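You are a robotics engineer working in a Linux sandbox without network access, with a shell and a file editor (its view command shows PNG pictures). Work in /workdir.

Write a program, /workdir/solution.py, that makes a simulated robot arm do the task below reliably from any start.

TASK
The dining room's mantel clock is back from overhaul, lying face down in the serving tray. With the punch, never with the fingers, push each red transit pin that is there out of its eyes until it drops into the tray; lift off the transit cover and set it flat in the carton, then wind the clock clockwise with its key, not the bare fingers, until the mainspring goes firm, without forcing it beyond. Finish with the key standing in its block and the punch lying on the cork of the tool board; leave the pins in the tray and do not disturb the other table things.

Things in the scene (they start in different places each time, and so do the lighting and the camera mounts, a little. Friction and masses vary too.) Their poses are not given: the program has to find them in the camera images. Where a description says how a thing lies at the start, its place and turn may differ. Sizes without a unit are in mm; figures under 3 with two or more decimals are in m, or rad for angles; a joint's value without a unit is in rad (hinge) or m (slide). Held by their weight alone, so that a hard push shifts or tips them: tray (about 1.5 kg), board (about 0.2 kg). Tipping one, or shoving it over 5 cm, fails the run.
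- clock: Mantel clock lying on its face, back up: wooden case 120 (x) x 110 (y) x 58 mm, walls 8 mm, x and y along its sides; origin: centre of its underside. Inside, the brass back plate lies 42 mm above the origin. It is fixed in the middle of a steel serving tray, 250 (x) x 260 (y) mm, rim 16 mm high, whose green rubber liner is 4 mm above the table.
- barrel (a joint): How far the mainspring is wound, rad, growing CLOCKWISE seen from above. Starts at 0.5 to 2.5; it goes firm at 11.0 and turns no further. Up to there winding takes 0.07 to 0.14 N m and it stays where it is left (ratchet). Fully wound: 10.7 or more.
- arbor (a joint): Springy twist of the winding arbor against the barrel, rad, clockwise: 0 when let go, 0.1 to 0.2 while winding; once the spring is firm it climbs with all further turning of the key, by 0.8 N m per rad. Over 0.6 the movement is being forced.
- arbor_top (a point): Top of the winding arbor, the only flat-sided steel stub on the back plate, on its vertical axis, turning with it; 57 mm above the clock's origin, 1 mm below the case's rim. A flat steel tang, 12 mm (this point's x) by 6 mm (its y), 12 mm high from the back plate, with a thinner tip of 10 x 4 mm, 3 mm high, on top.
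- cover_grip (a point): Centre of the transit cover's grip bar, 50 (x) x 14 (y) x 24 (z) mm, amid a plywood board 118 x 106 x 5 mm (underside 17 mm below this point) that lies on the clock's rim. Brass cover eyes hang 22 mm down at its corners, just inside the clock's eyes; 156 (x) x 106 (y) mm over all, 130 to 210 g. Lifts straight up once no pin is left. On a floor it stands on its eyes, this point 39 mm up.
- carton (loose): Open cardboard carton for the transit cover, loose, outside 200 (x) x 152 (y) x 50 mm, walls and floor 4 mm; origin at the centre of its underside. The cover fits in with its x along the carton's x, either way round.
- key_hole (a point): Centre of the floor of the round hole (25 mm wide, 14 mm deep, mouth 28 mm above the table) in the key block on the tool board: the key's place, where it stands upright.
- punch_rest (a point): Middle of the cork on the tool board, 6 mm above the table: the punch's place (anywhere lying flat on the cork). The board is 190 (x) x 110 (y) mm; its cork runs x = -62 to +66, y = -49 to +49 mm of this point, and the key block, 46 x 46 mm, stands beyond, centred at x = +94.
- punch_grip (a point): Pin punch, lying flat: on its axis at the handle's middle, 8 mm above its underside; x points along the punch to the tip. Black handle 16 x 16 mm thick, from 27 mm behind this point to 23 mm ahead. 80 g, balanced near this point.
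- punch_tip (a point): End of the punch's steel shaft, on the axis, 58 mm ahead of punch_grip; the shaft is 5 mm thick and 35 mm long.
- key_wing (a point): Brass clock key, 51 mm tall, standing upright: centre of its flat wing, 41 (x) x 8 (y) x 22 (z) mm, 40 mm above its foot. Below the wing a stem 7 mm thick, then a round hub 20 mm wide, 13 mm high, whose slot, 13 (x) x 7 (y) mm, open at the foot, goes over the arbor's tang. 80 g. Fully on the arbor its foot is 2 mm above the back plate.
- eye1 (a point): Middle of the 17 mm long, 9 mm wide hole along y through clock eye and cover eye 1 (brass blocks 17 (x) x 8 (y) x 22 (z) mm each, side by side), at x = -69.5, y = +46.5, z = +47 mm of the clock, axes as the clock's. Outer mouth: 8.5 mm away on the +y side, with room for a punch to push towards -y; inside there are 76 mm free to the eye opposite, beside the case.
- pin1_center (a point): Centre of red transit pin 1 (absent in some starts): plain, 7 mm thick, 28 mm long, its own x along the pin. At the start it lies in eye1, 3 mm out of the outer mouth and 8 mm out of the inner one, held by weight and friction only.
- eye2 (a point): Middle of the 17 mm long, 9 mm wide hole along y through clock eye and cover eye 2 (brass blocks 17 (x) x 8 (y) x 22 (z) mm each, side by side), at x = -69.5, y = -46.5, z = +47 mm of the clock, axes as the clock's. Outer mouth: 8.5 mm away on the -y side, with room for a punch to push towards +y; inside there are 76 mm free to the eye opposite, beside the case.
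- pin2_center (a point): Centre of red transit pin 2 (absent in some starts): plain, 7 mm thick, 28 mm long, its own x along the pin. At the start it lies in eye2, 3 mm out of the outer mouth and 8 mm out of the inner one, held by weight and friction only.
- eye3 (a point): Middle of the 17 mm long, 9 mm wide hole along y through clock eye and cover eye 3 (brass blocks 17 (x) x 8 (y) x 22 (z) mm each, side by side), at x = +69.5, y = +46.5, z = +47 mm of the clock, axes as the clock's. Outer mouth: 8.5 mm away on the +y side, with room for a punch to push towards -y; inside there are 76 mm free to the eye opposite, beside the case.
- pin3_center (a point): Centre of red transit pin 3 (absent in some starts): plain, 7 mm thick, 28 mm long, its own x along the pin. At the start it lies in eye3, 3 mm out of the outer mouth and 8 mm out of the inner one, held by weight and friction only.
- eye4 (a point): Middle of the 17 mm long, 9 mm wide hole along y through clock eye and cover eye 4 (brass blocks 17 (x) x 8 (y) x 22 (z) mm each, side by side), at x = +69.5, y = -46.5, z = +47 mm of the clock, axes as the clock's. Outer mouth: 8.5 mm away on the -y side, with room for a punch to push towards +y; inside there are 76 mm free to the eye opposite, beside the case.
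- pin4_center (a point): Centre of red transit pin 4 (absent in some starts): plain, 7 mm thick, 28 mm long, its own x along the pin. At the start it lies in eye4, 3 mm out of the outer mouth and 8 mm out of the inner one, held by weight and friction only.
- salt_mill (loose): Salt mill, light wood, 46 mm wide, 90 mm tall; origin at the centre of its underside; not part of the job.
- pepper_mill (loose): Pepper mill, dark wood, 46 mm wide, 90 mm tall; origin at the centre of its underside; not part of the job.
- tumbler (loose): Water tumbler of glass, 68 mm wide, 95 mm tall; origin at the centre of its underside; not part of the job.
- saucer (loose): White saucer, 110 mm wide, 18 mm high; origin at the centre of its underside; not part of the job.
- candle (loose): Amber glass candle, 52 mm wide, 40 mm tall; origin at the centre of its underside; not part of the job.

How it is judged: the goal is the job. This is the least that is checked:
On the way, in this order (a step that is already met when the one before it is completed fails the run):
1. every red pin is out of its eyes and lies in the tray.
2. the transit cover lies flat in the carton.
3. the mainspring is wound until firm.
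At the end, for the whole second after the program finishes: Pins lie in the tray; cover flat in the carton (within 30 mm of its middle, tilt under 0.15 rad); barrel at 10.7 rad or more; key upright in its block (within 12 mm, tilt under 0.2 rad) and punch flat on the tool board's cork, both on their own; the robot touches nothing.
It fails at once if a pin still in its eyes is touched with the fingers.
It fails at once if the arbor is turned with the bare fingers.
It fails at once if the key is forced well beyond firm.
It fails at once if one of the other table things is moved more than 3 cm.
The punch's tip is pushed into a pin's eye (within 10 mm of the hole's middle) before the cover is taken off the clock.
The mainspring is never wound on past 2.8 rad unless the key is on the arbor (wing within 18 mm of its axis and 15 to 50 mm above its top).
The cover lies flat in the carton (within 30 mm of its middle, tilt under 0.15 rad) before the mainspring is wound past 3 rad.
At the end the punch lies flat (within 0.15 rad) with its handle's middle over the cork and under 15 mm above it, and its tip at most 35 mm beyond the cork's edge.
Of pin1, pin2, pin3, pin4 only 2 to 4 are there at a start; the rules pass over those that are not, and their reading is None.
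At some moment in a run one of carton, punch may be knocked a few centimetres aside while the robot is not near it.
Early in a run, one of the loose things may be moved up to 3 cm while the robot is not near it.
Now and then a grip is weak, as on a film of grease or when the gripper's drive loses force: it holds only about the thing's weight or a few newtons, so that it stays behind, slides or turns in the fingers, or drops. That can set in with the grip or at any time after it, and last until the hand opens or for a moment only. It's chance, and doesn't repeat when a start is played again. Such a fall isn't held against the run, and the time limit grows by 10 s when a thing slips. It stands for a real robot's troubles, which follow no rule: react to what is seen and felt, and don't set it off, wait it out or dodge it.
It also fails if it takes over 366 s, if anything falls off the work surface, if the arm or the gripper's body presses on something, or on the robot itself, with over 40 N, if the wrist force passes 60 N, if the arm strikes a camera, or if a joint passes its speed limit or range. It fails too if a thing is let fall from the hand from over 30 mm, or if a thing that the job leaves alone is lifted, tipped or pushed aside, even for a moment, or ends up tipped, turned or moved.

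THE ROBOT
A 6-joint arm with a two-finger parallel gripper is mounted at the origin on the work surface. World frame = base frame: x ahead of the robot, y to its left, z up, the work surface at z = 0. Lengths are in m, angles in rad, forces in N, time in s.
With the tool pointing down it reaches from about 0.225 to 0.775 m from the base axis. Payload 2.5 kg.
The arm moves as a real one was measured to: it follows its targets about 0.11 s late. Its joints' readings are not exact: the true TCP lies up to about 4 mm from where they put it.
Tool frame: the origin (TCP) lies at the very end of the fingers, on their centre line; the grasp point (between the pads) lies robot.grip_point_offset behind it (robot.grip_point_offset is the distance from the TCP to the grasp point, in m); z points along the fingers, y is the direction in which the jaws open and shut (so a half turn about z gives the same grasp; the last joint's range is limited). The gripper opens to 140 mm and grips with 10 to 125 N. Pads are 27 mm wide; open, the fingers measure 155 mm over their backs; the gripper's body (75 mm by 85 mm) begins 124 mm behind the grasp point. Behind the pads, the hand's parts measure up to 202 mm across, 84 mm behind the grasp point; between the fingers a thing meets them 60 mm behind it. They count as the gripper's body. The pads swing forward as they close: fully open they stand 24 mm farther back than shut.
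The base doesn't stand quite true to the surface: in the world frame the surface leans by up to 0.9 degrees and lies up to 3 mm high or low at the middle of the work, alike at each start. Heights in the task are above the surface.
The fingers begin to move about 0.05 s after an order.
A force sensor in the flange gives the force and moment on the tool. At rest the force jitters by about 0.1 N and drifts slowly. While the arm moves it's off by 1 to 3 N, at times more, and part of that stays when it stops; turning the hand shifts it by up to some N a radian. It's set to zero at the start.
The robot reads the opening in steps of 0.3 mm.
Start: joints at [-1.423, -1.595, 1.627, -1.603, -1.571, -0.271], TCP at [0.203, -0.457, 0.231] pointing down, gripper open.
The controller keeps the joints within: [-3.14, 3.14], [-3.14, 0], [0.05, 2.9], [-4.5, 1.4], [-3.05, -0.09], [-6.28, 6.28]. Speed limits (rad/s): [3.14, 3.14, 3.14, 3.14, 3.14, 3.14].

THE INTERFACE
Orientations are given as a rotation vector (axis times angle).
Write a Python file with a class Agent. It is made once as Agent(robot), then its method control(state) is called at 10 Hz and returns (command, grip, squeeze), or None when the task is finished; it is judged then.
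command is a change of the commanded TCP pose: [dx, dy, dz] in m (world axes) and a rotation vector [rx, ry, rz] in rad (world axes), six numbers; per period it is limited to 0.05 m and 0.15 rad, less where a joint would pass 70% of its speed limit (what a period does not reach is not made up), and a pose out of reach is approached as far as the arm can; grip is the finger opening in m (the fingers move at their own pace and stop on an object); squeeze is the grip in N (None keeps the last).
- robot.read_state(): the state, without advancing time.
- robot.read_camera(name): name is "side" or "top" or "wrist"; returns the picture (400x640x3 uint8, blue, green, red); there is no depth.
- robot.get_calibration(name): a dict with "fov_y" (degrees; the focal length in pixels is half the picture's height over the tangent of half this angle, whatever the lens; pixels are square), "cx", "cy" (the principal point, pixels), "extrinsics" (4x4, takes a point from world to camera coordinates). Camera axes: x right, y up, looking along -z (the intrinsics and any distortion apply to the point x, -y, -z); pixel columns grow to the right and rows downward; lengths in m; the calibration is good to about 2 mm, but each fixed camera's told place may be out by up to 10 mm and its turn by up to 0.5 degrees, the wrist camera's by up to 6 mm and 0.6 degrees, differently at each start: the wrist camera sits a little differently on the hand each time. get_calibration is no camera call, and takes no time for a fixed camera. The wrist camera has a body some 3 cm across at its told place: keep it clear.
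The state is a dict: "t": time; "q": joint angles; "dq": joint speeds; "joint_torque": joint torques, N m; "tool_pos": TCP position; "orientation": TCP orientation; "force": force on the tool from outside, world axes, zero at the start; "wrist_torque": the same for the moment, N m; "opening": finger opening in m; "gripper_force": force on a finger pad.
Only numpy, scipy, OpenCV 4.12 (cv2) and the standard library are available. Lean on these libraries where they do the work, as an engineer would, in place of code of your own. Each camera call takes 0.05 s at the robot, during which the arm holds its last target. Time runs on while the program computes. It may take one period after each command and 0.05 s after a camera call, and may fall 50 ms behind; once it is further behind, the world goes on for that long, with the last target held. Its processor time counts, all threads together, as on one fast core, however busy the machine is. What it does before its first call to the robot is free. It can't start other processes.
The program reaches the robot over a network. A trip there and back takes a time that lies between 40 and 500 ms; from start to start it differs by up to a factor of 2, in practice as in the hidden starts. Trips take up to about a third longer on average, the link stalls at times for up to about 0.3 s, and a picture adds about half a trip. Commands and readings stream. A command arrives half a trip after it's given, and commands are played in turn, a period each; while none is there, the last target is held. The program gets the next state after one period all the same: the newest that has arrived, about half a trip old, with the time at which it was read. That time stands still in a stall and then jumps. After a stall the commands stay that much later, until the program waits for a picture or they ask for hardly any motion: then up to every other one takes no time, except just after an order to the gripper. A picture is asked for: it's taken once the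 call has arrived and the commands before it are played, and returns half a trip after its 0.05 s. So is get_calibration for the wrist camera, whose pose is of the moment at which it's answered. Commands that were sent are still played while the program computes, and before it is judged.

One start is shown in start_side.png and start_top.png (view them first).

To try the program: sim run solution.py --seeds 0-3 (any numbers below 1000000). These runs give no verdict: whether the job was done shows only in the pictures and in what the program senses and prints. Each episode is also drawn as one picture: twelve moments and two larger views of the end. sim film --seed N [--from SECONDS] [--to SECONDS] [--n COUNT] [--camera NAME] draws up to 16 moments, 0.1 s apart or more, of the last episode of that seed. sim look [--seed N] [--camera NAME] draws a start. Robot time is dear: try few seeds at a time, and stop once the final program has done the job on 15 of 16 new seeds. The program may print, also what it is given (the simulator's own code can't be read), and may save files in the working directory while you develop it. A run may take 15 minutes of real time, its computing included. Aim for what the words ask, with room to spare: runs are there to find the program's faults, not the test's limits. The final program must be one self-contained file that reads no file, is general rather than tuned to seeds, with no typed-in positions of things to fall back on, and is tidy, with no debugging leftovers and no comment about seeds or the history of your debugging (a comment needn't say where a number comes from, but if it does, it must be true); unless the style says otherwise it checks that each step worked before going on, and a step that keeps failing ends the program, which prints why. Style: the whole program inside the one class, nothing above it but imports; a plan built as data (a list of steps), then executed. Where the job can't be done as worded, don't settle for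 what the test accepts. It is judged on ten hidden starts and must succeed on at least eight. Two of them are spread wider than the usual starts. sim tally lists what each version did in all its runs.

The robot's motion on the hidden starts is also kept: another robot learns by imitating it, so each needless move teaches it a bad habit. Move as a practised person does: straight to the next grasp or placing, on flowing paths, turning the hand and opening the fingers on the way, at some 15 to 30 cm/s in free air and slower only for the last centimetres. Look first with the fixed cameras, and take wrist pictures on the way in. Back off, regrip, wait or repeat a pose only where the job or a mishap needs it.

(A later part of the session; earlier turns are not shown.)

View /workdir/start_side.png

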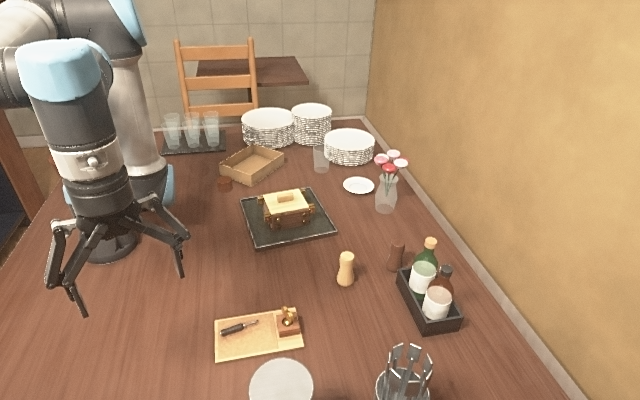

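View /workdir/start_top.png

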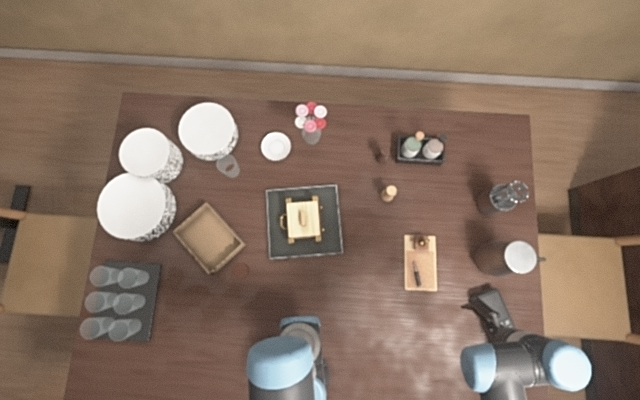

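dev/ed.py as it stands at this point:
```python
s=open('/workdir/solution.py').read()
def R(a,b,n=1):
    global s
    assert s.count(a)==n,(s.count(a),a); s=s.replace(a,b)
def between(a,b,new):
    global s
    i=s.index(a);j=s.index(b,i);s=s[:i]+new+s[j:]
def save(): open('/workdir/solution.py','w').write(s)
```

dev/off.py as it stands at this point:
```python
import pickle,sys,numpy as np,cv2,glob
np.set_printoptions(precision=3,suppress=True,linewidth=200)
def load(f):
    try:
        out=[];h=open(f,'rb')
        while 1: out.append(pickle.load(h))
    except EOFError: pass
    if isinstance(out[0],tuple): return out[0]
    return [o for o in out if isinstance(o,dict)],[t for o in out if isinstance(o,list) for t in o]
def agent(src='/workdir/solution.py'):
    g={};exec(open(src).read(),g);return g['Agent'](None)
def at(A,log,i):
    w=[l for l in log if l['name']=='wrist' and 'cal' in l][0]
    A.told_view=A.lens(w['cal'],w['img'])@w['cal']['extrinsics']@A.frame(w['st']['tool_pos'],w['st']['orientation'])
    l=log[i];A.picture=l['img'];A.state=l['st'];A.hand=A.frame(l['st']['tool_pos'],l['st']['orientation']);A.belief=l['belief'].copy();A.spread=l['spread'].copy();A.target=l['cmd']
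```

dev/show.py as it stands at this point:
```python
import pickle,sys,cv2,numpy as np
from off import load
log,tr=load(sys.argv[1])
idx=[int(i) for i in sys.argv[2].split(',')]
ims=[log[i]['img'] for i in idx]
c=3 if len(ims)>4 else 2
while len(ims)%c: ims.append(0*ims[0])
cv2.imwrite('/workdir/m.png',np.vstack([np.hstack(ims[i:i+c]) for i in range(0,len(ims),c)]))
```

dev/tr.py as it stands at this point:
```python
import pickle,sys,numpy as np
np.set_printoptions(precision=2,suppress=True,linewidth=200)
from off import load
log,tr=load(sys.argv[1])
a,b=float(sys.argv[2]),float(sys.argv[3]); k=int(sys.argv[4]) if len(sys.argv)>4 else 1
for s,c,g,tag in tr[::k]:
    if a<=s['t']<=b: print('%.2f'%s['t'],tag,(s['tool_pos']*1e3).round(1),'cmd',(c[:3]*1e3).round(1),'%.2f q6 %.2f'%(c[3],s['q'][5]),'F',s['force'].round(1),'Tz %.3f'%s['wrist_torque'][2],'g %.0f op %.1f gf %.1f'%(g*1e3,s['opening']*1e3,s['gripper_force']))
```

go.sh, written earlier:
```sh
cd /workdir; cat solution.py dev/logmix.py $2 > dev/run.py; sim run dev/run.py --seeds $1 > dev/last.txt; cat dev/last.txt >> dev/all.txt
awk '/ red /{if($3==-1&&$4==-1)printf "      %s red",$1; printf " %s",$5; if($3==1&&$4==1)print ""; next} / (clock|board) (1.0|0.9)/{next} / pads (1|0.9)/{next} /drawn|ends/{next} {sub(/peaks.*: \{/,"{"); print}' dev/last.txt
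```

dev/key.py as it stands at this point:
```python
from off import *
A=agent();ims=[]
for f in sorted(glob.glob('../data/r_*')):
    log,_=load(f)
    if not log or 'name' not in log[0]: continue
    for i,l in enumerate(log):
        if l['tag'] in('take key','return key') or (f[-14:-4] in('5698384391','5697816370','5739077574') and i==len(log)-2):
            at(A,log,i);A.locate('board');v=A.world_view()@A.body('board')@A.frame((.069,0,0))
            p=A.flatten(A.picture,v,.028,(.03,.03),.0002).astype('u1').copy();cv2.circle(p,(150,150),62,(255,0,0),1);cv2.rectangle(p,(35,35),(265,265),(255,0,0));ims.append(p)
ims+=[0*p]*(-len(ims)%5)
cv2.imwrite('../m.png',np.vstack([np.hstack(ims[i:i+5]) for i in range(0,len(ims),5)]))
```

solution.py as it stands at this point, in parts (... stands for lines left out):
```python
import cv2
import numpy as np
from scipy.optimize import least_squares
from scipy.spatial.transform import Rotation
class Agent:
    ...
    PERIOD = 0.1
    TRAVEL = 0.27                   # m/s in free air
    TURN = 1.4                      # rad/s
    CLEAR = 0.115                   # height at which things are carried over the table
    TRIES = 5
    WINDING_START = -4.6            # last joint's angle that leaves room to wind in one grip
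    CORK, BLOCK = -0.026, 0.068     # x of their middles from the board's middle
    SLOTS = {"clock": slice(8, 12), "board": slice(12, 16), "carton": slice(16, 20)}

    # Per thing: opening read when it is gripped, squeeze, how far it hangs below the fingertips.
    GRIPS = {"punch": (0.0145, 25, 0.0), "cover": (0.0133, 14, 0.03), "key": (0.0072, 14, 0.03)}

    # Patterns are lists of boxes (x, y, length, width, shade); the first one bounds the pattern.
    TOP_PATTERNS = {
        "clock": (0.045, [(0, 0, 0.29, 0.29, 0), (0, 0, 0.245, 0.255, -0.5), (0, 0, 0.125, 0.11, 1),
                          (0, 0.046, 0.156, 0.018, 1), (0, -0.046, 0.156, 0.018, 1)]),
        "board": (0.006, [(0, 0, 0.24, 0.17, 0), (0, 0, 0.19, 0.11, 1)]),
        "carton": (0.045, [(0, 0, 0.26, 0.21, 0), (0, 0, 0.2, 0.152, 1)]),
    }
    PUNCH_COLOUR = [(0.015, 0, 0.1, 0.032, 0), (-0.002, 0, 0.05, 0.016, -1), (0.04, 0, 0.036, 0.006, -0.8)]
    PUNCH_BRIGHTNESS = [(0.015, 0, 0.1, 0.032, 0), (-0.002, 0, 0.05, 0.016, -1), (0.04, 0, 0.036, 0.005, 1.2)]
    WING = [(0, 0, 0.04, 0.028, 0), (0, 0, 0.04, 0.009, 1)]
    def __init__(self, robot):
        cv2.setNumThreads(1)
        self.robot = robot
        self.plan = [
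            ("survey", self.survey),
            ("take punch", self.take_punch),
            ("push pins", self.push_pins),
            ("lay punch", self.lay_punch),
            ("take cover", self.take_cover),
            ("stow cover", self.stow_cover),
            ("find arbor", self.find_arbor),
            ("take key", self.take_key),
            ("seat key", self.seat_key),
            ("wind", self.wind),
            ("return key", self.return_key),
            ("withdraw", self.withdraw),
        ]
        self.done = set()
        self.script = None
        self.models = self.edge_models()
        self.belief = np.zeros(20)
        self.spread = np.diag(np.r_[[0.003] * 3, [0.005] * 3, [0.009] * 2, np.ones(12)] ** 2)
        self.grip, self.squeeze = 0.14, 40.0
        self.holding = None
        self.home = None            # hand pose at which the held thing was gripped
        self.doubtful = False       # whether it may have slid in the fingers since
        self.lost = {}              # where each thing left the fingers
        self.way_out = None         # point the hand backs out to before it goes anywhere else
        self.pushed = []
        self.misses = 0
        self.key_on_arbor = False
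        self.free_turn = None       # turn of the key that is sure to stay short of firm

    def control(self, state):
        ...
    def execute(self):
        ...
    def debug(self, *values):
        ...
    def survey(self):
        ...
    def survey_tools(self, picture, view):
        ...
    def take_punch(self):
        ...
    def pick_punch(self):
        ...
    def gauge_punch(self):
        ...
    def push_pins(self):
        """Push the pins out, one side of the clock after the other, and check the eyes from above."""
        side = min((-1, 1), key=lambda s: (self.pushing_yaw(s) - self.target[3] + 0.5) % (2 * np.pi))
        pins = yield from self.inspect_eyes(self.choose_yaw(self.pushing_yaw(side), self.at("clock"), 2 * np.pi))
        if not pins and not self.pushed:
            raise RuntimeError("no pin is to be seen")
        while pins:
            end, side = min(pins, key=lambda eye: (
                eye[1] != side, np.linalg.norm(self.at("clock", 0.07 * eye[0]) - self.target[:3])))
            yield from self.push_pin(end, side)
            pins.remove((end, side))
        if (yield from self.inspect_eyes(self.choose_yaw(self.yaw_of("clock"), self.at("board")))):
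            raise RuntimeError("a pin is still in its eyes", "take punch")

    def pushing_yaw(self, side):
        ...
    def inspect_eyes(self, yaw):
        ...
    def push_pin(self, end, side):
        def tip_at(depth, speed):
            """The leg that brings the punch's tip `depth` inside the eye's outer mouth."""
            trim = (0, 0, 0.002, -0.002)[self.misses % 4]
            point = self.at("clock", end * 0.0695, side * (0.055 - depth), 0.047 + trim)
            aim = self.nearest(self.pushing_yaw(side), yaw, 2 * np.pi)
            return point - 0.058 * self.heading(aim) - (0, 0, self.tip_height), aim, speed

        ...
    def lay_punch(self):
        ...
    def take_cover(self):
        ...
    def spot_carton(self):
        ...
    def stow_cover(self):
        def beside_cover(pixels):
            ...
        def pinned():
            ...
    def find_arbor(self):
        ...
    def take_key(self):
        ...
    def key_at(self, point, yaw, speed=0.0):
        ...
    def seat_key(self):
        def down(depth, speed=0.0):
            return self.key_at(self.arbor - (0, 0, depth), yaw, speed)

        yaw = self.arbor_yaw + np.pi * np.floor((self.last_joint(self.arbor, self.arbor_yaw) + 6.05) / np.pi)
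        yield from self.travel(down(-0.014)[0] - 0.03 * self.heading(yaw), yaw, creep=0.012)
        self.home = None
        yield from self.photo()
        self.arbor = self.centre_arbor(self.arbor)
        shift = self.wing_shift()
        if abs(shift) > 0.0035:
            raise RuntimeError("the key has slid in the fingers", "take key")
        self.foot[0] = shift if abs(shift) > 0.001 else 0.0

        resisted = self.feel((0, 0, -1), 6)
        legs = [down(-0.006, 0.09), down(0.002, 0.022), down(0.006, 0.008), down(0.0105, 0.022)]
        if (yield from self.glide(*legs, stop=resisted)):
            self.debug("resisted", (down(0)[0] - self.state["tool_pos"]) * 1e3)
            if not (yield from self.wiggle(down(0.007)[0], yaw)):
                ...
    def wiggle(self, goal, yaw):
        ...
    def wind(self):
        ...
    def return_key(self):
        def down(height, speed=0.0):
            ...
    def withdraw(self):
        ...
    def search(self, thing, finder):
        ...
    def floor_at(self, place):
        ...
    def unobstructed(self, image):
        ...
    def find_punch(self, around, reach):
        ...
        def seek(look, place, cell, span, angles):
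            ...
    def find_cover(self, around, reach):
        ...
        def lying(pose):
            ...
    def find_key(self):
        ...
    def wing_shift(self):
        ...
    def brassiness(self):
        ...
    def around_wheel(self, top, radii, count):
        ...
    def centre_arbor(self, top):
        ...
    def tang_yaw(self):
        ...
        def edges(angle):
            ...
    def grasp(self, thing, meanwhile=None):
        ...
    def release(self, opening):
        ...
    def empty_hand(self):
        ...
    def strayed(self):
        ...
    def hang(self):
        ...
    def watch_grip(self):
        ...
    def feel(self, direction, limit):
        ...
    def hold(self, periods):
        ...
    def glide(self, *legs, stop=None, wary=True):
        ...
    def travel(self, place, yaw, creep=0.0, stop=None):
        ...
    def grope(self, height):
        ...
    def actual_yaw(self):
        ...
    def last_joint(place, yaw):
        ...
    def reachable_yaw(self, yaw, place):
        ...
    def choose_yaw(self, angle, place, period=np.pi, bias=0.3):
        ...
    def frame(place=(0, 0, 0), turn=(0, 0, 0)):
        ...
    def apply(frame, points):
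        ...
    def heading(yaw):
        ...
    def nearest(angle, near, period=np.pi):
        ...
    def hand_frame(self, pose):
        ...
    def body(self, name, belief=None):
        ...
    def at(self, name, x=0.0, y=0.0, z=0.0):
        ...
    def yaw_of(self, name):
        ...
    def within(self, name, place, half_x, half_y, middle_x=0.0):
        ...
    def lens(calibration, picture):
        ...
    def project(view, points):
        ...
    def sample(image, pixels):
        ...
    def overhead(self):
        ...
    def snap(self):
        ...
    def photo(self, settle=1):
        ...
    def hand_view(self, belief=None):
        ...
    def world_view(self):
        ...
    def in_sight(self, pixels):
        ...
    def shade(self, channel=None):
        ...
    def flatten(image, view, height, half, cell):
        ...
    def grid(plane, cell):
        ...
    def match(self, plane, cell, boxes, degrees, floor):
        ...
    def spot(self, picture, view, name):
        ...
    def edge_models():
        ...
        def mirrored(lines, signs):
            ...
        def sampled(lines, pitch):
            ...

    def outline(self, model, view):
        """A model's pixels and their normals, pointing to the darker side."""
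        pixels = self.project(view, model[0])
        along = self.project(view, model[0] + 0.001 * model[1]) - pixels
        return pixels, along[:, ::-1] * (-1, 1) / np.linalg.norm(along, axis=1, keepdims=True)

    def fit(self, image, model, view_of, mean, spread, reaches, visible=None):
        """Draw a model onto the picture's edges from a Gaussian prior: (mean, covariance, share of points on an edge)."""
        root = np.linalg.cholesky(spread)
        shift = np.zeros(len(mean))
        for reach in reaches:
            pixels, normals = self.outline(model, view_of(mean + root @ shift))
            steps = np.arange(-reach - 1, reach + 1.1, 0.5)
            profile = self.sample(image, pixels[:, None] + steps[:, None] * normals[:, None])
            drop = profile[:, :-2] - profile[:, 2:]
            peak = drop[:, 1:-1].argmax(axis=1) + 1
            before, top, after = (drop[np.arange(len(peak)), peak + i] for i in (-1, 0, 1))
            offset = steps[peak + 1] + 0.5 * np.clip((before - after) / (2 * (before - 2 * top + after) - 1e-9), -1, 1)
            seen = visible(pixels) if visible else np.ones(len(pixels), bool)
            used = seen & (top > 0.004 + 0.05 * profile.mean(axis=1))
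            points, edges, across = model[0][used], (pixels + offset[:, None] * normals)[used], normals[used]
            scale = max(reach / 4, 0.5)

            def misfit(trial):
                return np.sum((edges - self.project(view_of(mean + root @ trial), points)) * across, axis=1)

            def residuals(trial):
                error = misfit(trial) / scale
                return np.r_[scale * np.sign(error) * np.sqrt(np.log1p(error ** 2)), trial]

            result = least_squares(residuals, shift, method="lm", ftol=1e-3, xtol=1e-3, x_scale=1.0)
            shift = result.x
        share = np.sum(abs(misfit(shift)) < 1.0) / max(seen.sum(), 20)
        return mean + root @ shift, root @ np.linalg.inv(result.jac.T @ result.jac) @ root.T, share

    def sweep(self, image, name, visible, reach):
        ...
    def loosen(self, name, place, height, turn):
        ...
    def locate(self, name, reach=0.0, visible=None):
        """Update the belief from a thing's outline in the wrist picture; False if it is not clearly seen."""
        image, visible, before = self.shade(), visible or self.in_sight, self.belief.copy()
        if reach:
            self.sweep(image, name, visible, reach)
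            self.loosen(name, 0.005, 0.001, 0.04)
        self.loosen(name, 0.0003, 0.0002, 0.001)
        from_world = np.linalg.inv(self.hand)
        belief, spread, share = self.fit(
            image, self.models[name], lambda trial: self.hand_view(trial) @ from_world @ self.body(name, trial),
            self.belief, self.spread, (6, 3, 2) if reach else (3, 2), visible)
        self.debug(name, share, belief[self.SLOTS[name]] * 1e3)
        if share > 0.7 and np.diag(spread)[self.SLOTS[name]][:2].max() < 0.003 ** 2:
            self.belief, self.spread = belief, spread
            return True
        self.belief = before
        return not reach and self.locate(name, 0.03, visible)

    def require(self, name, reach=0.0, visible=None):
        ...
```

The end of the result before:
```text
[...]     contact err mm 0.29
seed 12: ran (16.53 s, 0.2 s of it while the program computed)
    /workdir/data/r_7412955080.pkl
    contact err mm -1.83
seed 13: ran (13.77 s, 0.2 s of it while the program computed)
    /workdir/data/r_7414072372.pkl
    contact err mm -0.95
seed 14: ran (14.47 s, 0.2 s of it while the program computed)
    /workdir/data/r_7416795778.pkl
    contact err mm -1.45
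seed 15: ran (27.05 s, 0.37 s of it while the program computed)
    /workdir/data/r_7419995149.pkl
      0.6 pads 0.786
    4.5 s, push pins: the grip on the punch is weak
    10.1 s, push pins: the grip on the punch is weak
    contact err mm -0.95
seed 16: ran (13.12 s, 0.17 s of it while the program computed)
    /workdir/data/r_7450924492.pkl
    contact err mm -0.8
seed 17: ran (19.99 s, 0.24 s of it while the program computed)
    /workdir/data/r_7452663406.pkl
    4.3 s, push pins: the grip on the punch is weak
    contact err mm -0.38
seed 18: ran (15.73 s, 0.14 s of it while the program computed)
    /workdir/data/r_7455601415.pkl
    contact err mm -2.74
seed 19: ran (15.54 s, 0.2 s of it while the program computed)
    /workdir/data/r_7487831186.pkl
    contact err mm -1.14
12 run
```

```bash
cd /workdir/dev; python3 - <<'E'
import ed;from ed import R,between,save
R('SLOTS = {"clock": slice(8, 12), "board": slice(12, 16), "carton": slice(16, 20)}','''SLOTS = {"clock": slice(8, 12), "board": slice(12, 16), "carton": slice(16, 20)}
    BLOOMS = {"clock": 20, "board": 21, "carton": 22}     # pixels by which each bright outline looks too wide''')
R("self.belief = np.zeros(20)","self.belief = np.r_[np.zeros(20), [0.25] * 3]")
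R("np.ones(12)] ** 2)","np.ones(12), [0.2] * 3] ** 2)")
R("reaches, visible=None):\n        \"\"\"Draw","reaches, visible=None, bloom=None):\n        \"\"\"Draw")
R('''                return np.sum((edges - self.project(view_of(mean + root @ trial), points)) * across, axis=1)''','''                values = mean + root @ trial
                error = np.sum((edges - self.project(view_of(values), points)) * across, axis=1)
                return error - values[bloom] if bloom else error''')
R("(6, 3, 2) if reach else (3, 2), visible)","(6, 3, 2) if reach else (3, 2), visible, self.BLOOMS[name])")
save()
E
cat > zc.py <<'E'
from off import *
import re
src=open('/workdir/solution.py').read()
D=[load(f) for f in sorted(glob.glob('../data/r_7[34]*'))]
def run(subs,show=False):
    s=src
    for a,b in subs: assert a in s,a; s=s.replace(a,b)
    g={};exec(s,g);errs=[]
    for log,tr in D:
        A=g['Agent'](None);w=[i for i,l in enumerate(log) if l['name']=='wrist'];b,P=A.belief.copy(),A.spread.copy()
        at(A,log,w[0]);b[:20]=A.belief[:20];P[:20,:20]=A.spread[:20,:20]
        b,P,_=A.fit(A.shade(2),A.models['pads'],A.hand_view,b,P,(12,6,3,2))
        for i in w[1:]:
            at(A,log,i);A.belief,A.spread=b,P;l=log[i]
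            if l['tag']=='take punch':
                A.locate('board',.03 if l['cmd'][2]>.05 else 0)
                if l['cmd'][2]<.05:
                    pu=l['extra']['punch'];x,y,_=A.apply(np.linalg.inv(A.body('board')),pu[:3]+.05*A.heading(pu[3]));zg=l['cmd'][2];loc=(x,y);th=A.at('board',x,y,.014)[2]-zg
            else: A.locate('clock',.03 if l['cmd'][2]>.1 else 0)
            b,P=A.belief,A.spread
        t=[x[0] for x in tr if x[3]=='touch'];z=np.array([x['tool_pos'][2] for x in t]);F=np.array([x['force'][2] for x in t]);F-=np.median(F[:-5])
        on=min(np.arange(z[-1],z[-1]+.001,2e-5),key=lambda o:np.sum((F-np.clip(o-z,0,1)*6000)**2))
        hand=t[-1]['tool_pos']+.055*A.heading(l['cmd'][3]);x,y,_=A.apply(np.linalg.inv(A.body('clock')),hand);eye=A.at('clock',x,y,.0605)[2]
        errs.append([on-(eye-th),on-(eye-(A.at('board',*loc,.014)[2]-zg))])
        if show: print(np.array(errs[-1])*1e3,b[20:22],np.degrees(b[6:8]),np.degrees(b[3:6]),np.degrees(l['cmd'][3]).round(),np.degrees(pu[3]).round())
    e=np.array(errs)*1e3;print(subs,e.mean(0),e.std(0))
if __name__=='__main__':
  run([],True)
  run([("[0.2] * 3] ** 2","[0.01] * 3] ** 2")])
  run([("[0.2] * 3] ** 2","[0.4] * 3] ** 2")])
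  run([("** 1.8","** 1.0")]);run([("** 1.8","** 2.4")])
  run([("0.0003, 0.0002, 0.001","0.0001, 0.00005, 0.001")])
E
python3 zc.py
```

```text
[-0.281 -0.237] [0.237 0.248] [-0.063  0.006] [ 0.309 -0.18  -0.338] -109.0 147.0
[0.038 0.055] [0.155 0.124] [0.079 0.127] [-0.014 -0.185 -0.096] -72.0 150.0
[0.653 0.457] [0.283 0.245] [0.344 0.243] [ 0.357 -0.151  0.066] 94.0 328.0
[-0.428 -0.582] [0.334 0.211] [-0.045  0.036] [-0.291  0.006  0.019] -106.0 114.0
[-0.765 -0.697] [0.273 0.08 ] [ 0.16 -0.14] [ 0.067 -0.06  -0.166] -103.0 115.0
[-0.143 -0.274] [0.37  0.175] [ 0.354 -0.154] [-0.149  0.478 -0.114] 81.0 2.0
[-0.123 -0.136] [0.216 0.02 ] [0.565 0.312] [ 0.192  0.327 -0.083] 105.0 32.0
[-0.035 -0.034] [0.289 0.089] [ 0.153 -0.09 ] [ 0.32  -0.44   0.075] 72.0 11.0
[0.045 0.026] [0.36 0.22] [0.148 0.191] [0.104 0.04  0.188] 84.0 18.0
[0.324 0.559] [0.244 0.13 ] [-0.09   0.102] [-0.306 -0.275  0.046] -96.0 216.0
[-1.846 -1.924] [0.306 0.148] [ 0.052 -0.023] [ 0.066 -0.021  0.146] 73.0 15.0
[0.007 0.016] [0.336 0.101] [ 0.083 -0.005] [-0.036  0.194  0.193] -108.0 275.0
[] [-0.213 -0.231] [0.597 0.617]
[('[0.2] * 3] ** 2', '[0.01] * 3] ** 2')] [-0.736 -0.777] [0.752 0.747]
[('[0.2] * 3] ** 2', '[0.4] * 3] ** 2')] [0.173 0.174] [0.595 0.642]
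[('** 1.8', '** 1.0')] [0.038 0.002] [0.619 0.641]
[('** 1.8', '** 2.4')] [-0.36  -0.375] [0.632 0.642]
[('0.0003, 0.0002, 0.001', '0.0001, 0.00005, 0.001')] [-0.225 -0.205] [0.634 0.637]
```

```bash
cd /workdir; sed -i 's/np.ones(12), \[0.2\] \* 3\]/np.ones(12), [0.3] * 3]/' solution.py; python3 dev/show.py data/r_7455601415.pkl 2,3,4,5;  grep -A14 7455601415 dev/last.txt | grep -v red; python3 dev/tr.py data/r_7455601415.pkl 3.5 5.5
```

View /workdir/m.png

```text
    /workdir/data/r_7455601415.pkl
      0.0 ends 18.62 15.36
      0.6 pads 0.957
      2.9 board 1.0 [398.6, -286.17, -3.51, 29.92]
      2.9 punch 0.825 [0.375, -0.276, 0.003] 0.253
      4.5 board 0.986 [398.63, -286.65, -3.21, 30.78]
      7.2 clock 0.986 [600.24, 71.58, 4.72, -290.24]
      8.7 clock 0.952 [600.64, 71.08, 4.15, -290.05]
    contact err mm -2.74
    14.3 s, push pins: end
    The clock is wound and the tools are back in their places.
3.52 take punch [ 359.  -275.1   71.9] cmd [ 374.2 -275.9   16. ] 0.25 q6 -1.16 F [ 0.5 -2.7  0.5] Tz 0.050 g 36 op 35.9 gf 0.0
3.62 take punch [ 364.9 -275.5   54.7] cmd [ 374.6 -275.9    9.4] 0.25 q6 -1.17 F [-0.1 -2.9  1.5] Tz 0.078 g 36 op 35.9 gf 0.0
3.73 take punch [ 369.6 -275.7   38.5] cmd [ 374.6 -275.9    6.1] 0.25 q6 -1.17 F [ 0.7 -3.1 -0.3] Tz 0.075 g 36 op 35.9 gf 0.0
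3.83 take punch [ 372.6 -275.8   24.9] cmd [ 374.6 -275.9    4.7] 0.25 q6 -1.18 F [ 0.3 -3.4  0.2] Tz 0.090 g 36 op 35.9 gf 0.0
3.92 take punch [ 374.  -275.8   15. ] cmd [ 374.6 -275.9    4.6] 0.25 q6 -1.18 F [-0.4 -2.4  0.6] Tz 0.065 g 36 op 35.9 gf 0.0
4.03 take punch [ 374.4 -275.8    9. ] cmd [ 374.6 -275.9    4.6] 0.25 q6 -1.18 F [ 0.1 -2.7 -0.2] Tz 0.057 g 36 op 35.9 gf 0.0
4.12 take punch [ 374.5 -275.8    6. ] cmd [ 374.6 -275.9    4.6] 0.25 q6 -1.18 F [ 0.6 -2.3 -0.2] Tz 0.070 g 0 op 35.9 gf 0.0
4.22 take punch [ 374.5 -275.9    4.8] cmd [ 374.6 -275.9    4.6] 0.25 q6 -1.18 F [ 0.4 -3.  -0.3] Tz 0.078 g 0 op 35.9 gf 0.0
4.63 push pins [ 374.6 -276.     4.7] cmd [ 374.6 -275.9    7.9] 0.25 q6 -1.18 F [ 0.2 -2.6  2.2] Tz 0.078 g 0 op 14.6 gf 26.5
4.73 push pins [ 374.7 -276.     4.7] cmd [ 374.6 -275.9   18.1] 0.25 q6 -1.18 F [ 0.1 -2.9  1.9] Tz 0.075 g 0 op 14.6 gf 26.5
4.83 push pins [ 374.6 -276.     4.7] cmd [ 374.6 -275.9   34.9] 0.25 q6 -1.18 F [ 0.2 -2.7  2. ] Tz 0.072 g 0 op 14.6 gf 26.5
4.93 push pins [ 374.5 -275.8    5.7] cmd [ 374.6 -275.9   58.6] 0.25 q6 -1.18 F [ 0.4 -2.7 -1. ] Tz 0.076 g 0 op 14.6 gf 26.2
5.03 push pins [ 374.4 -275.7   10.4] cmd [ 376.4 -273.5   82.6] 0.26 q6 -1.18 F [ 0.1 -2.7 -2.5] Tz 0.052 g 0 op 14.6 gf 26.2
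5.13 push pins [ 374.4 -275.7   22.8] cmd [ 382.1 -265.8  100.2] 0.29 q6 -1.18 F [-0.3 -2.9 -1.3] Tz 0.076 g 0 op 14.6 gf 26.2
5.23 push pins [ 374.5 -275.9   41.2] cmd [ 391.8 -252.8  111.3] 0.34 q6 -1.18 F [ 1.3 -3.1 -2.1] Tz 0.053 g 0 op 14.6 gf 26.2
5.33 push pins [ 375.4 -275.2   64.2] cmd [ 405.6 -234.4  115.7] 0.41 q6 -1.18 F [ 0.2 -3.4 -1. ] Tz 0.081 g 0 op 14.6 gf 26.2
5.43 push pins [ 378.6 -271.3   85.9] cmd [ 421.5 -213.   116.6] 0.48 q6 -1.19 F [-0.7 -3.2 -1.2] Tz 0.071 g 0 op 14.6 gf 26.2
```

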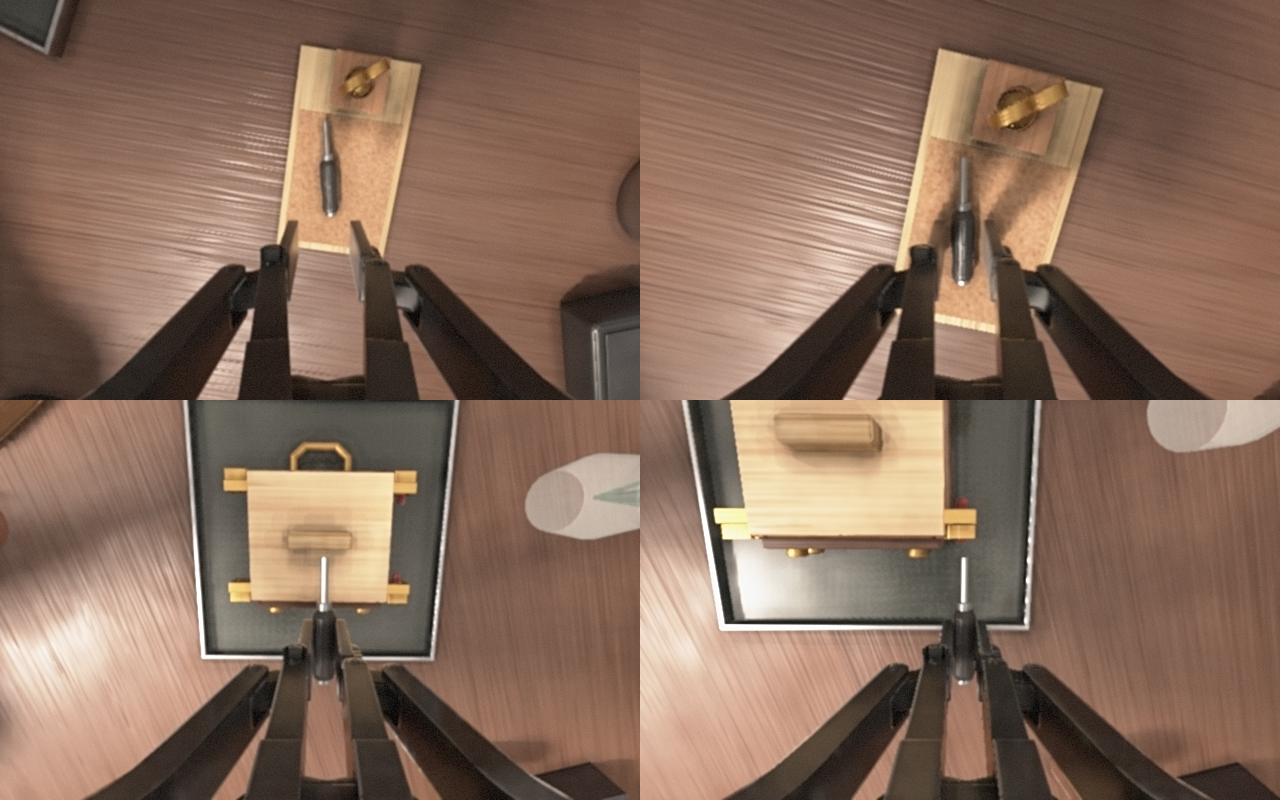

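```bash
cd /workdir; mv data/r_7* data/old; sed -i 's/trim = (0, 0, 0.002, -0.002)\[self.misses % 4\]/trim = (0, -0.001, 0.002, -0.003, 0)[self.misses % 5]/' solution.py; bash dev/go.sh 20-27 | grep -v 'printed\|wheel\|carton top 0.[89]'
```

```text
seed 20: ran (64.11 s, 0.34 s of it while the program computed)
  {'wrist_N': 4.25, 'joint_speed': 0.44}
    /workdir/data/r_7611458894.pkl
      2.5 punch 0.816 [0.458, -0.335, 0.001] 5.53
      7.1 red 0.17 0.211 0.26 -0.003
      12.2 clock 0.878 [508.48, 115.74, 3.34, 16.02]
      22.3 red 0.003 0.007 -0.007 0.009
      31.6 carton 1.0 [496.82, 374.26, -0.65, 232.89]
      35.5 arbor [-12.38, 11.96, 57.0] 18.28 0.095
      35.5 tang [48.0, 48.55]
      35.5 wound 2.311
      38.3 key 0.73 0.0 0.0 135.0
      43.7 arbor [-12.45, 12.28, 56.91] 18.31 0.081
      43.7 wing 20.6
      54.8 stop 1.0 0.0 9.35 -0.785 0.123
      62.7 key 0.657 0.0 0.0 84.0
      62.7 punch 0.882 [0.46, -0.358, 0.002] 3.159
    The clock is wound and the tools are back in their places.
seed 21: ran (68.34 s, 0.23 s of it while the program computed)
  {'wrist_N': 4.82, 'joint_speed': 0.44}
    /workdir/data/r_7611435754.pkl
      2.6 punch 0.851 [0.347, -0.262, 0.002] 0.227
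      7.1 red 0.292 0.301 0.24 0.244
      26.0 red -0.022 -0.029 -0.017 -0.018
      35.9 carton 0.974 [366.24, 382.63, -1.05, -693.38]
      40.3 arbor [-11.68, 11.61, 57.0] 18.23 0.089
      40.3 tang [62.0, 53.47]
      40.3 wound 1.77
      42.5 key 0.635 0.179 -0.467 21.0
      47.6 arbor [-12.6, 12.32, 57.09] 18.26 0.081
      47.6 wing 20.4
      59.2 stop 1.0 0.0 9.91 -0.818 0.22
      66.9 key 0.655 -0.706 0.037 42.0
      66.9 punch 0.877 [0.367, -0.273, 0.003] 2.845
    The clock is wound and the tools are back in their places.
seed 22: ran (66.93 s, 0.28 s of it while the program computed)
  {'wrist_N': 5.55, 'joint_speed': 0.44}
    /workdir/data/r_7611591095.pkl
      2.9 punch 0.885 [0.505, -0.286, 0.002] 0.445
      7.0 red 0.329 0.337 0.256 0.292
      25.9 red -0.021 -0.025 -0.005 -0.025
      34.2 carton 0.986 [524.79, 297.3, -2.3, -1103.35]
      38.2 arbor [-12.44, 11.8, 57.0] 18.25 0.066
      38.2 tang [134.0, 142.38]
      38.2 wound 0.91
      40.4 key 0.71 -0.669 -0.743 138.0
      46.1 arbor [-12.99, 12.09, 56.8] 18.3 0.054
      46.1 wing 20.2
      58.3 stop 1.0 0.0 10.77 -0.815 0.156
      65.5 key 0.559 -0.476 0.155 72.0
      65.5 punch 0.876 [0.52, -0.26, 0.003] 3.238
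    The clock is wound and the tools are back in their places.
seed 23: ran (63.72 s, 0.47 s of it while the program computed)
  {'wrist_N': 4.31, 'joint_speed': 0.53}
    /workdir/data/r_7611446647.pkl
      2.5 punch 0.84 [0.345, -0.279, 0.002] 4.66
      7.4 red -0.029 -0.015 0.26 0.28
      12.4 clock 0.869 [511.12, 72.53, 3.04, -269.67]
      16.7 red -0.04 -0.013 -0.025 -0.021
      25.7 carton 1.0 [461.12, 396.99, -1.18, -173.15]
      30.0 arbor [-12.7, 11.92, 57.0] 18.32 0.091
      30.0 tang [76.0, 75.02]
      30.0 wound 1.563
      32.0 key 0.634 -0.5 -0.5 0.0
      37.6 arbor [-12.51, 12.0, 56.9] 18.23 0.089
      37.6 wing 20.4
      41.8 stop 1.0 0.0 2.658 6.38 0.149
      45.8 board 0.897 [369.54, -288.45, -2.8, 158.64]
      49.3 key 0.708 -0.914 -0.407 114.0
      49.3 punch 0.785 [0.295, -0.345, 0.003] 5.78
    49.3 s, withdraw: the punch is off the cork
      52.1 punch 0.732 [0.293, -0.346, 0.004] 5.79
      53.7 board 0.898 [369.88, -288.62, -2.14, 156.64]
      57.3 punch 0.905 [0.336, -0.288, 0.003] 5.78
      62.3 key 0.714 -0.934 -0.358 111.0
      62.3 punch 0.872 [0.335, -0.287, 0.003] 5.78
    The clock is wound and the tools are back in their places.
seed 24: ran (66.91 s, 0.23 s of it while the program computed)
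  {'wrist_N': 6.97, 'joint_speed': 0.44}
    /workdir/data/r_7744141556.pkl
      2.4 punch 0.876 [0.398, -0.424, 0.002] 0.393
      7.0 red 0.33 0.303 0.275 0.242
      25.5 red -0.031 -0.035 -0.022 -0.022
      34.9 carton 1.0 [465.07, 288.48, -1.54, -623.89]
      38.9 arbor [-11.37, 10.49, 57.0] 18.24 0.083
      38.9 tang [58.0, 52.62]
      38.9 wound 2.226
      41.2 key 0.739 -1.115 -1.004 132.0
      46.4 arbor [-11.45, 11.22, 56.79] 18.24 0.098
      46.4 wing 20.4
      57.7 stop 1.0 0.0 9.44 -0.825 0.299
      65.5 key 0.628 0.272 0.419 57.0
      65.5 punch 0.864 [0.419, -0.404, 0.002] 3.124
    The clock is wound and the tools are back in their places.
seed 25: ran (66.96 s, 0.28 s of it while the program computed)
  {'wrist_N': 11.62, 'joint_speed': 0.51}
    /workdir/data/r_7745497488.pkl
      4.0 punch 0.889 [0.444, -0.479, 0.002] 2.121
      9.0 red 0.235 0.261 -0.032 0.287
      10.6 clock 0.786 [510.93, -132.62, 1.91, -91.16]
      24.6 red -0.024 -0.014 -0.024 -0.03
      33.8 carton 1.0 [485.77, 280.27, -1.48, 954.39]
      38.2 arbor [-12.14, 11.76, 57.0] 18.29 0.074
      38.2 tang [136.0, 135.49]
      38.2 wound 0.683
      40.5 key 0.603 0.0 0.0 6.0
      45.8 arbor [-12.21, 12.49, 57.03] 18.37 0.062
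      45.8 wing 22.2
      57.7 stop 1.0 0.0 10.88 -0.705 0.25
      65.5 key 0.701 0.837 -0.742 75.0
      65.5 punch 0.901 [0.445, -0.464, 0.002] 3.046
    The clock is wound and the tools are back in their places.
seed 26: ran (61.16 s, 0.24 s of it while the program computed)
  {'wrist_N': 5.69, 'joint_speed': 0.44}
    /workdir/data/r_7757128493.pkl
      2.5 punch 0.879 [0.338, -0.341, 0.003] 5.64
      7.2 red -0.026 0.274 -0.023 0.243
      8.7 clock 0.837 [624.08, -98.22, 2.72, 150.05]
      18.6 red -0.027 -0.031 -0.024 -0.02
      27.7 carton 1.0 [538.43, 234.37, -1.59, 423.03]
      31.9 arbor [-11.78, 11.7, 57.0] 18.27 0.075
      31.9 tang [130.0, 130.77]
      31.9 wound 1.008
      34.1 key 0.739 0.372 -0.335 138.0
      40.0 arbor [-12.27, 11.92, 56.8] 18.35 0.091
      40.0 wing 19.8
      52.3 stop 1.0 0.0 10.69 -0.866 0.227
      59.7 key 0.658 -0.525 -0.473 87.0
      59.7 punch 0.893 [0.354, -0.346, 0.003] 3.29
    The clock is wound and the tools are back in their places.
seed 27: ran (61.58 s, 0.28 s of it while the program computed)
  {'wrist_N': 4.8, 'joint_speed': 0.51}
    /workdir/data/r_7759355198.pkl
      3.0 punch 0.859 [0.494, -0.36, 0.001] 4.11
      7.6 red -0.039 0.23 0.26 -0.028
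      14.9 clock 0.821 [616.84, -5.78, 2.97, -122.51]
      19.2 red -0.037 -0.028 -0.02 -0.027
      28.4 carton 0.973 [483.64, 325.77, -1.72, 77.0]
      32.7 arbor [-12.3, 11.97, 57.0] 18.26 0.078
      32.7 tang [118.0, 111.44]
      32.7 wound 0.961
      35.0 key 0.703 -0.454 -0.891 153.0
      40.3 arbor [-11.8, 12.11, 57.16] 18.22 0.06
      40.3 wing 20.4
      52.5 stop 1.0 0.0 10.73 -0.824 0.255
      60.1 key 0.714 0.0 0.0 63.0
      60.1 punch 0.883 [0.525, -0.378, 0.002] 3.019
    The clock is wound and the tools are back in their places.
8 run
```

```bash
cd /workdir/dev; cat > tq.py <<'E'
from off import *
fs=sorted(glob.glob('../data/r_*'))[-int(sys.argv[1]):];tiles=[];tg=[]
A=agent()
for f in fs:
    log,tr=load(f);w=[x for x in tr if x[3]=='wind']
    if not w: continue
    q=np.array([x[0]['q'][5] for x in w]);T=np.array([x[0]['wrist_torque'][2] for x in w]);im=np.full((220,470,3),255,'u1')
    for k in range(-1,5): cv2.line(im,(0,200-k*50),(470,200-k*50),(220,220,220))
    cv2.polylines(im,[np.int32(np.c_[10+(q-q[0])*40,200-(T-T[0])*500])],False,(0,0,200),1,16);cv2.putText(im,f[-14:-4],(20,15),0,.5,(0,0,0));tiles.append(im)
    i=[i for i,l in enumerate(log) if l['tag']=='find arbor'][0];at(A,log,i);A.arbor=A.centre_arbor(A.at('clock',-.012,.012,.057));A.debug=lambda *a:tg.append(a[1]) if a[0]=='tang' else 0;A.tang_yaw()
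    p=A.flatten(A.picture,A.world_view()@A.frame(A.arbor)@A.frame(turn=(0,0,np.radians(tg[-1][1]))),0,(.0109,.0109),.0001);tiles[-1]=np.hstack([im,cv2.normalize(p,None,0,255,32).astype('u1')[:,:160+59][:,30:190].repeat(1,0)[np.r_[0:219,218]]]);cv2.putText(tiles[-1],str(tg[-1].round()),(475,15),0,.5,(255,0,0))
tiles+=[0*tiles[0]]*(-len(tiles)%3)
cv2.imwrite('../m.png',np.vstack([np.hstack(tiles[i:i+3]) for i in range(0,len(tiles),3)]))
E
python3 tq.py 8; python3 tr.py ../data/r_7611446647.pkl 40 42.5 | cut -c1-140
```

View /workdir/m.png

```text
40.07 wind [501.9  87.3  81.4] cmd [501.9  87.3  81.4] 3.68 q6 -4.26 F [ 0.1 -3.6 -0.2] Tz -0.018 g 0 op 7.1 gf 18.3
40.16 wind [501.9  87.3  81.4] cmd [501.9  87.3  81.4] 3.54 q6 -4.14 F [-0.8 -2.2 -0.7] Tz -0.027 g 0 op 7.1 gf 18.3
40.27 wind [501.9  87.3  81.4] cmd [501.9  87.3  81.4] 3.40 q6 -3.99 F [-0.9 -4.9  0.8] Tz -0.034 g 0 op 7.1 gf 18.3
40.37 wind [501.9  87.3  81.4] cmd [501.9  87.3  81.4] 3.26 q6 -3.85 F [-1.2 -3.5 -0.5] Tz -0.005 g 0 op 7.1 gf 18.3
40.47 wind [501.9  87.3  81.4] cmd [501.9  87.3  81.4] 3.12 q6 -3.71 F [-1.5 -3.8 -0.6] Tz -0.024 g 0 op 7.1 gf 18.3
40.57 wind [501.9  87.3  81.4] cmd [501.9  87.3  81.4] 2.98 q6 -3.57 F [-2.7 -5.6  0.5] Tz -0.007 g 0 op 7.1 gf 18.3
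40.67 wind [501.9  87.3  81.4] cmd [501.9  87.3  81.4] 2.84 q6 -3.43 F [-2.7 -4.1 -0.2] Tz -0.018 g 0 op 7.1 gf 18.4
40.77 wind [501.9  87.3  81.4] cmd [501.9  87.3  81.4] 2.70 q6 -3.29 F [-3.6 -4.9 -0. ] Tz -0.032 g 0 op 7.1 gf 18.3
40.87 wind [501.9  87.3  81.4] cmd [501.9  87.3  81.4] 2.56 q6 -3.15 F [-4.5 -4.6  0.3] Tz -0.022 g 0 op 7.1 gf 18.4
40.97 wind [501.9  87.3  81.4] cmd [501.9  87.3  81.4] 2.42 q6 -3.01 F [-5.4 -5.7 -0.5] Tz -0.004 g 0 op 7.1 gf 18.4
41.07 wind [501.9  87.3  81.4] cmd [501.9  87.3  81.4] 2.28 q6 -2.87 F [-6.3 -4.5 -0.3] Tz 0.010 g 0 op 7.1 gf 18.4
41.16 wind [501.9  87.3  81.4] cmd [501.9  87.3  81.4] 2.14 q6 -2.74 F [-5.7 -3.5  0.1] Tz 0.021 g 0 op 7.1 gf 18.4
41.27 wind [501.9  87.3  81.4] cmd [501.9  87.3  81.4] 2.00 q6 -2.59 F [-6.8 -4.   1. ] Tz 0.034 g 0 op 7.1 gf 18.4
41.37 wind [501.9  87.3  81.4] cmd [501.9  87.3  81.4] 1.86 q6 -2.45 F [-7.7 -2.9 -0.5] Tz 0.039 g 0 op 7.1 gf 18.4
41.47 wind [501.9  87.3  81.4] cmd [501.9  87.3  81.4] 1.72 q6 -2.31 F [-7.7 -2.4 -0.2] Tz 0.064 g 0 op 7.1 gf 18.3
41.56 wind [501.8  87.4  81.3] cmd [501.9  87.3  81.4] 1.58 q6 -2.18 F [-7.8 -1.5 -0.3] Tz 0.079 g 0 op 7.1 gf 18.4
41.66 wind [501.8  87.4  81.3] cmd [501.9  87.3  81.4] 1.44 q6 -2.04 F [-7.4 -2.4  1. ] Tz 0.118 g 0 op 7.1 gf 18.4
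41.77 wind [501.8  87.4  81.3] cmd [501.9  87.3  81.4] 1.46 q6 -1.89 F [-9.1 -1.4 -0.4] Tz 0.149 g 0 op 7.1 gf 18.4
41.87 wind [501.8  87.4  81.3] cmd [501.9  87.3  81.4] 1.51 q6 -1.75 F [-8.3 -1.1 -0.1] Tz 0.152 g 0 op 7.1 gf 18.4
41.96 wind [501.8  87.4  81.3] cmd [501.9  87.3  81.4] 1.60 q6 -1.62 F [-7.8 -0.1  0.1] Tz 0.143 g 0 op 7.1 gf 18.4
42.07 wind [501.8  87.4  81.3] cmd [501.9  87.3  81.4] 1.72 q6 -1.56 F [-7.9  0.9 -0.1] Tz 0.130 g 0 op 7.1 gf 18.4
42.16 wind [501.8  87.4  81.3] cmd [501.9  87.3  81.4] 1.86 q6 -1.58 F [-8.   1.7  0.2] Tz 0.116 g 0 op 7.1 gf 18.4
42.27 wind [501.8  87.4  81.3] cmd [501.9  87.3  81.4] 1.98 q6 -1.65 F [-8.4 -0.3  0.3] Tz 0.081 g 0 op 7.1 gf 18.3
42.36 wind [501.8  87.3  81.3] cmd [501.9  87.3  81.4] 2.06 q6 -1.75 F [-8.2 -0.2  0.1] Tz 0.018 g 0 op 7.1 gf 18.3
42.47 wind [501.8  87.3  81.3] cmd [501.9  87.3  81.4] 2.11 q6 -1.88 F [-7.5  0.1 -1.1] Tz -0.019 g 0 op 7.1 gf 18.3
```

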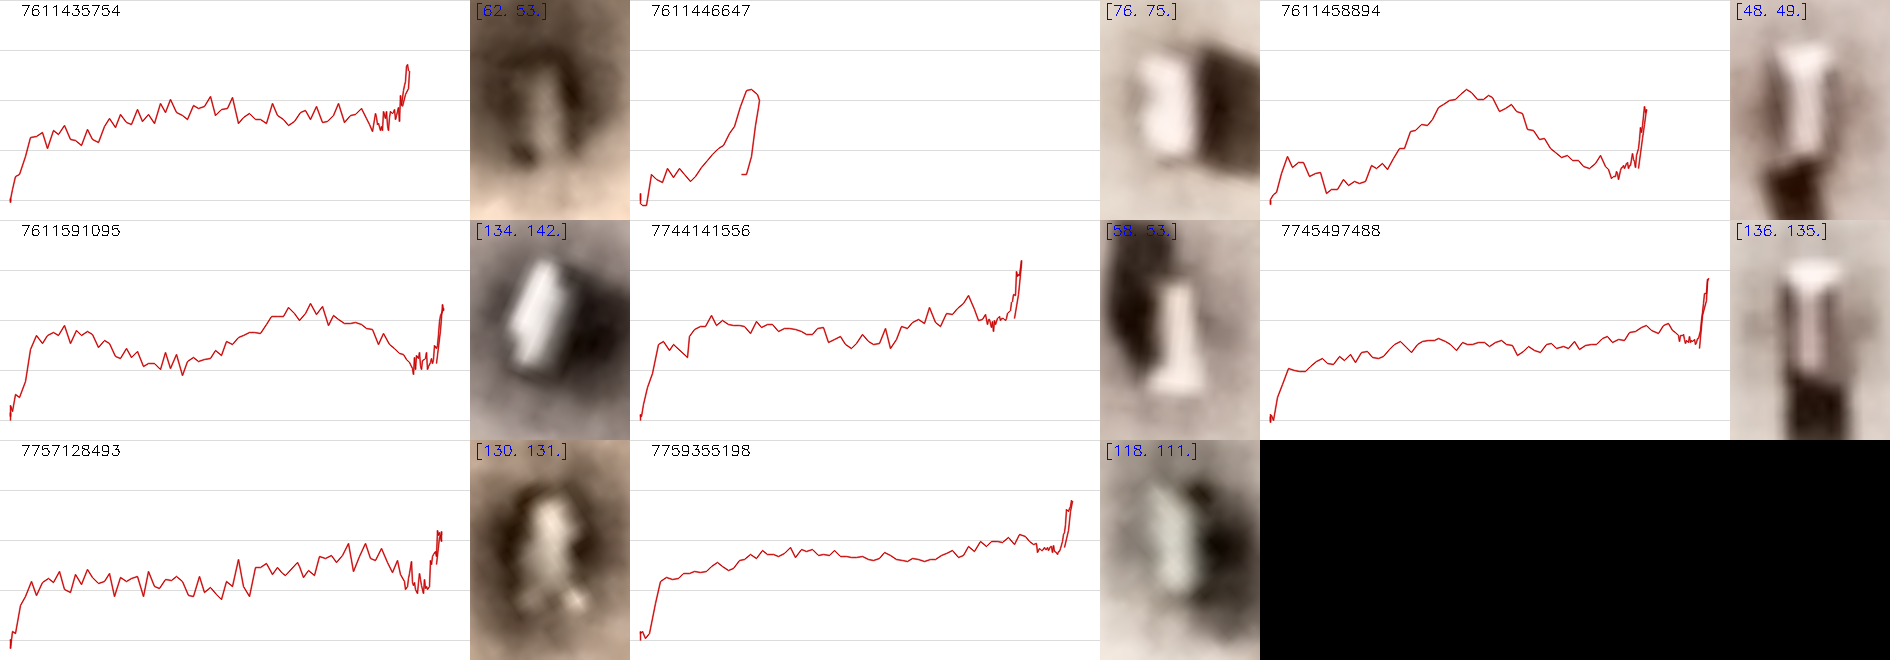

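```bash
cd /workdir/dev; cat > tq2.py <<'E'
from off import *
for f in sorted(glob.glob('../data/r_*')):
    log,tr=load(f);w=[x for x in tr if len(x)>3 and x[3]=='wind']
    if len(w)<80: continue
    q=np.array([x[0]['q'][5] for x in w]);T=np.array([x[0]['wrist_torque'][2] for x in w]);n=q.argmax()+1;q,T=q[:n],T[:n]
    m=[T[i-1:i+1].mean()-np.median(T[(q[i]-q>.13)&(q[i]-q<.33)]) for i in range(n-26,n)]
    print(f[-14:-4],(np.array(m)*1e3).round().astype(int))
E
python3 tq2.py; python3 show.py ../data/r_7745497488.pkl 5,6,7,8
```

View /workdir/m.png

```text
6116027380 [  5   7   2   9  19  11   6   5   2   6  14   7   0   2  -2   3  17  38  51  65  81  86  91 107 122 106]
6876936413 [ -3  -7  -6  -8  -4   4   3   2  -8 -11 -12  -9  -2  -3  -2  -7   5  26  42  62  73  80  79  87  86  74]
6876977138 [-7 -5  2 -1 -7  1  7  6  9  8  3  0 -3 -5  4  3  3 20 33 44 51 66 81 76 77 77]
7611435754 [  3  -8 -15   1  18  18  12  -4   4  21  20  25  22   8   1  13   2   9  25  30  48  59  76  87  80  69]
7611458894 [-13  -7  -5   3  15  17  19  19  19  20  11   4   5  16  19  11   2   9  27  37  58  71  66  88  91  87]
7611591095 [-18  -8  -3  12  18  11  -2   3   9  -2   5   2 -14 -11  -1  -4  -1  17  28  25  46  69  88  91  97  88]
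7744141556 [-15 -13 -13  -7  -5   5  13   6   4  10   5   0   1   5  12  15  23  33  41  47  71  78  71  71  69  80]
7745497488 [-13 -22 -15  -8  -7  -9 -15 -13 -12  -7  -7  -8  -4  -3  -6  -6   1   6  13  32  49  67  84  91 102 117]
7757128493 [ 19  -1  -1  -9 -23 -16   4   7   0 -10  -8   0  -9  -7  -6  15  40  50  63  69  66  86 107  57  44  40]
7759355198 [-13 -10  -4  -2   2   2   3   5   0   1   2  -6 -11  -9  -8  -5  10  27  36  46  69  82  84  84  77  74]
```

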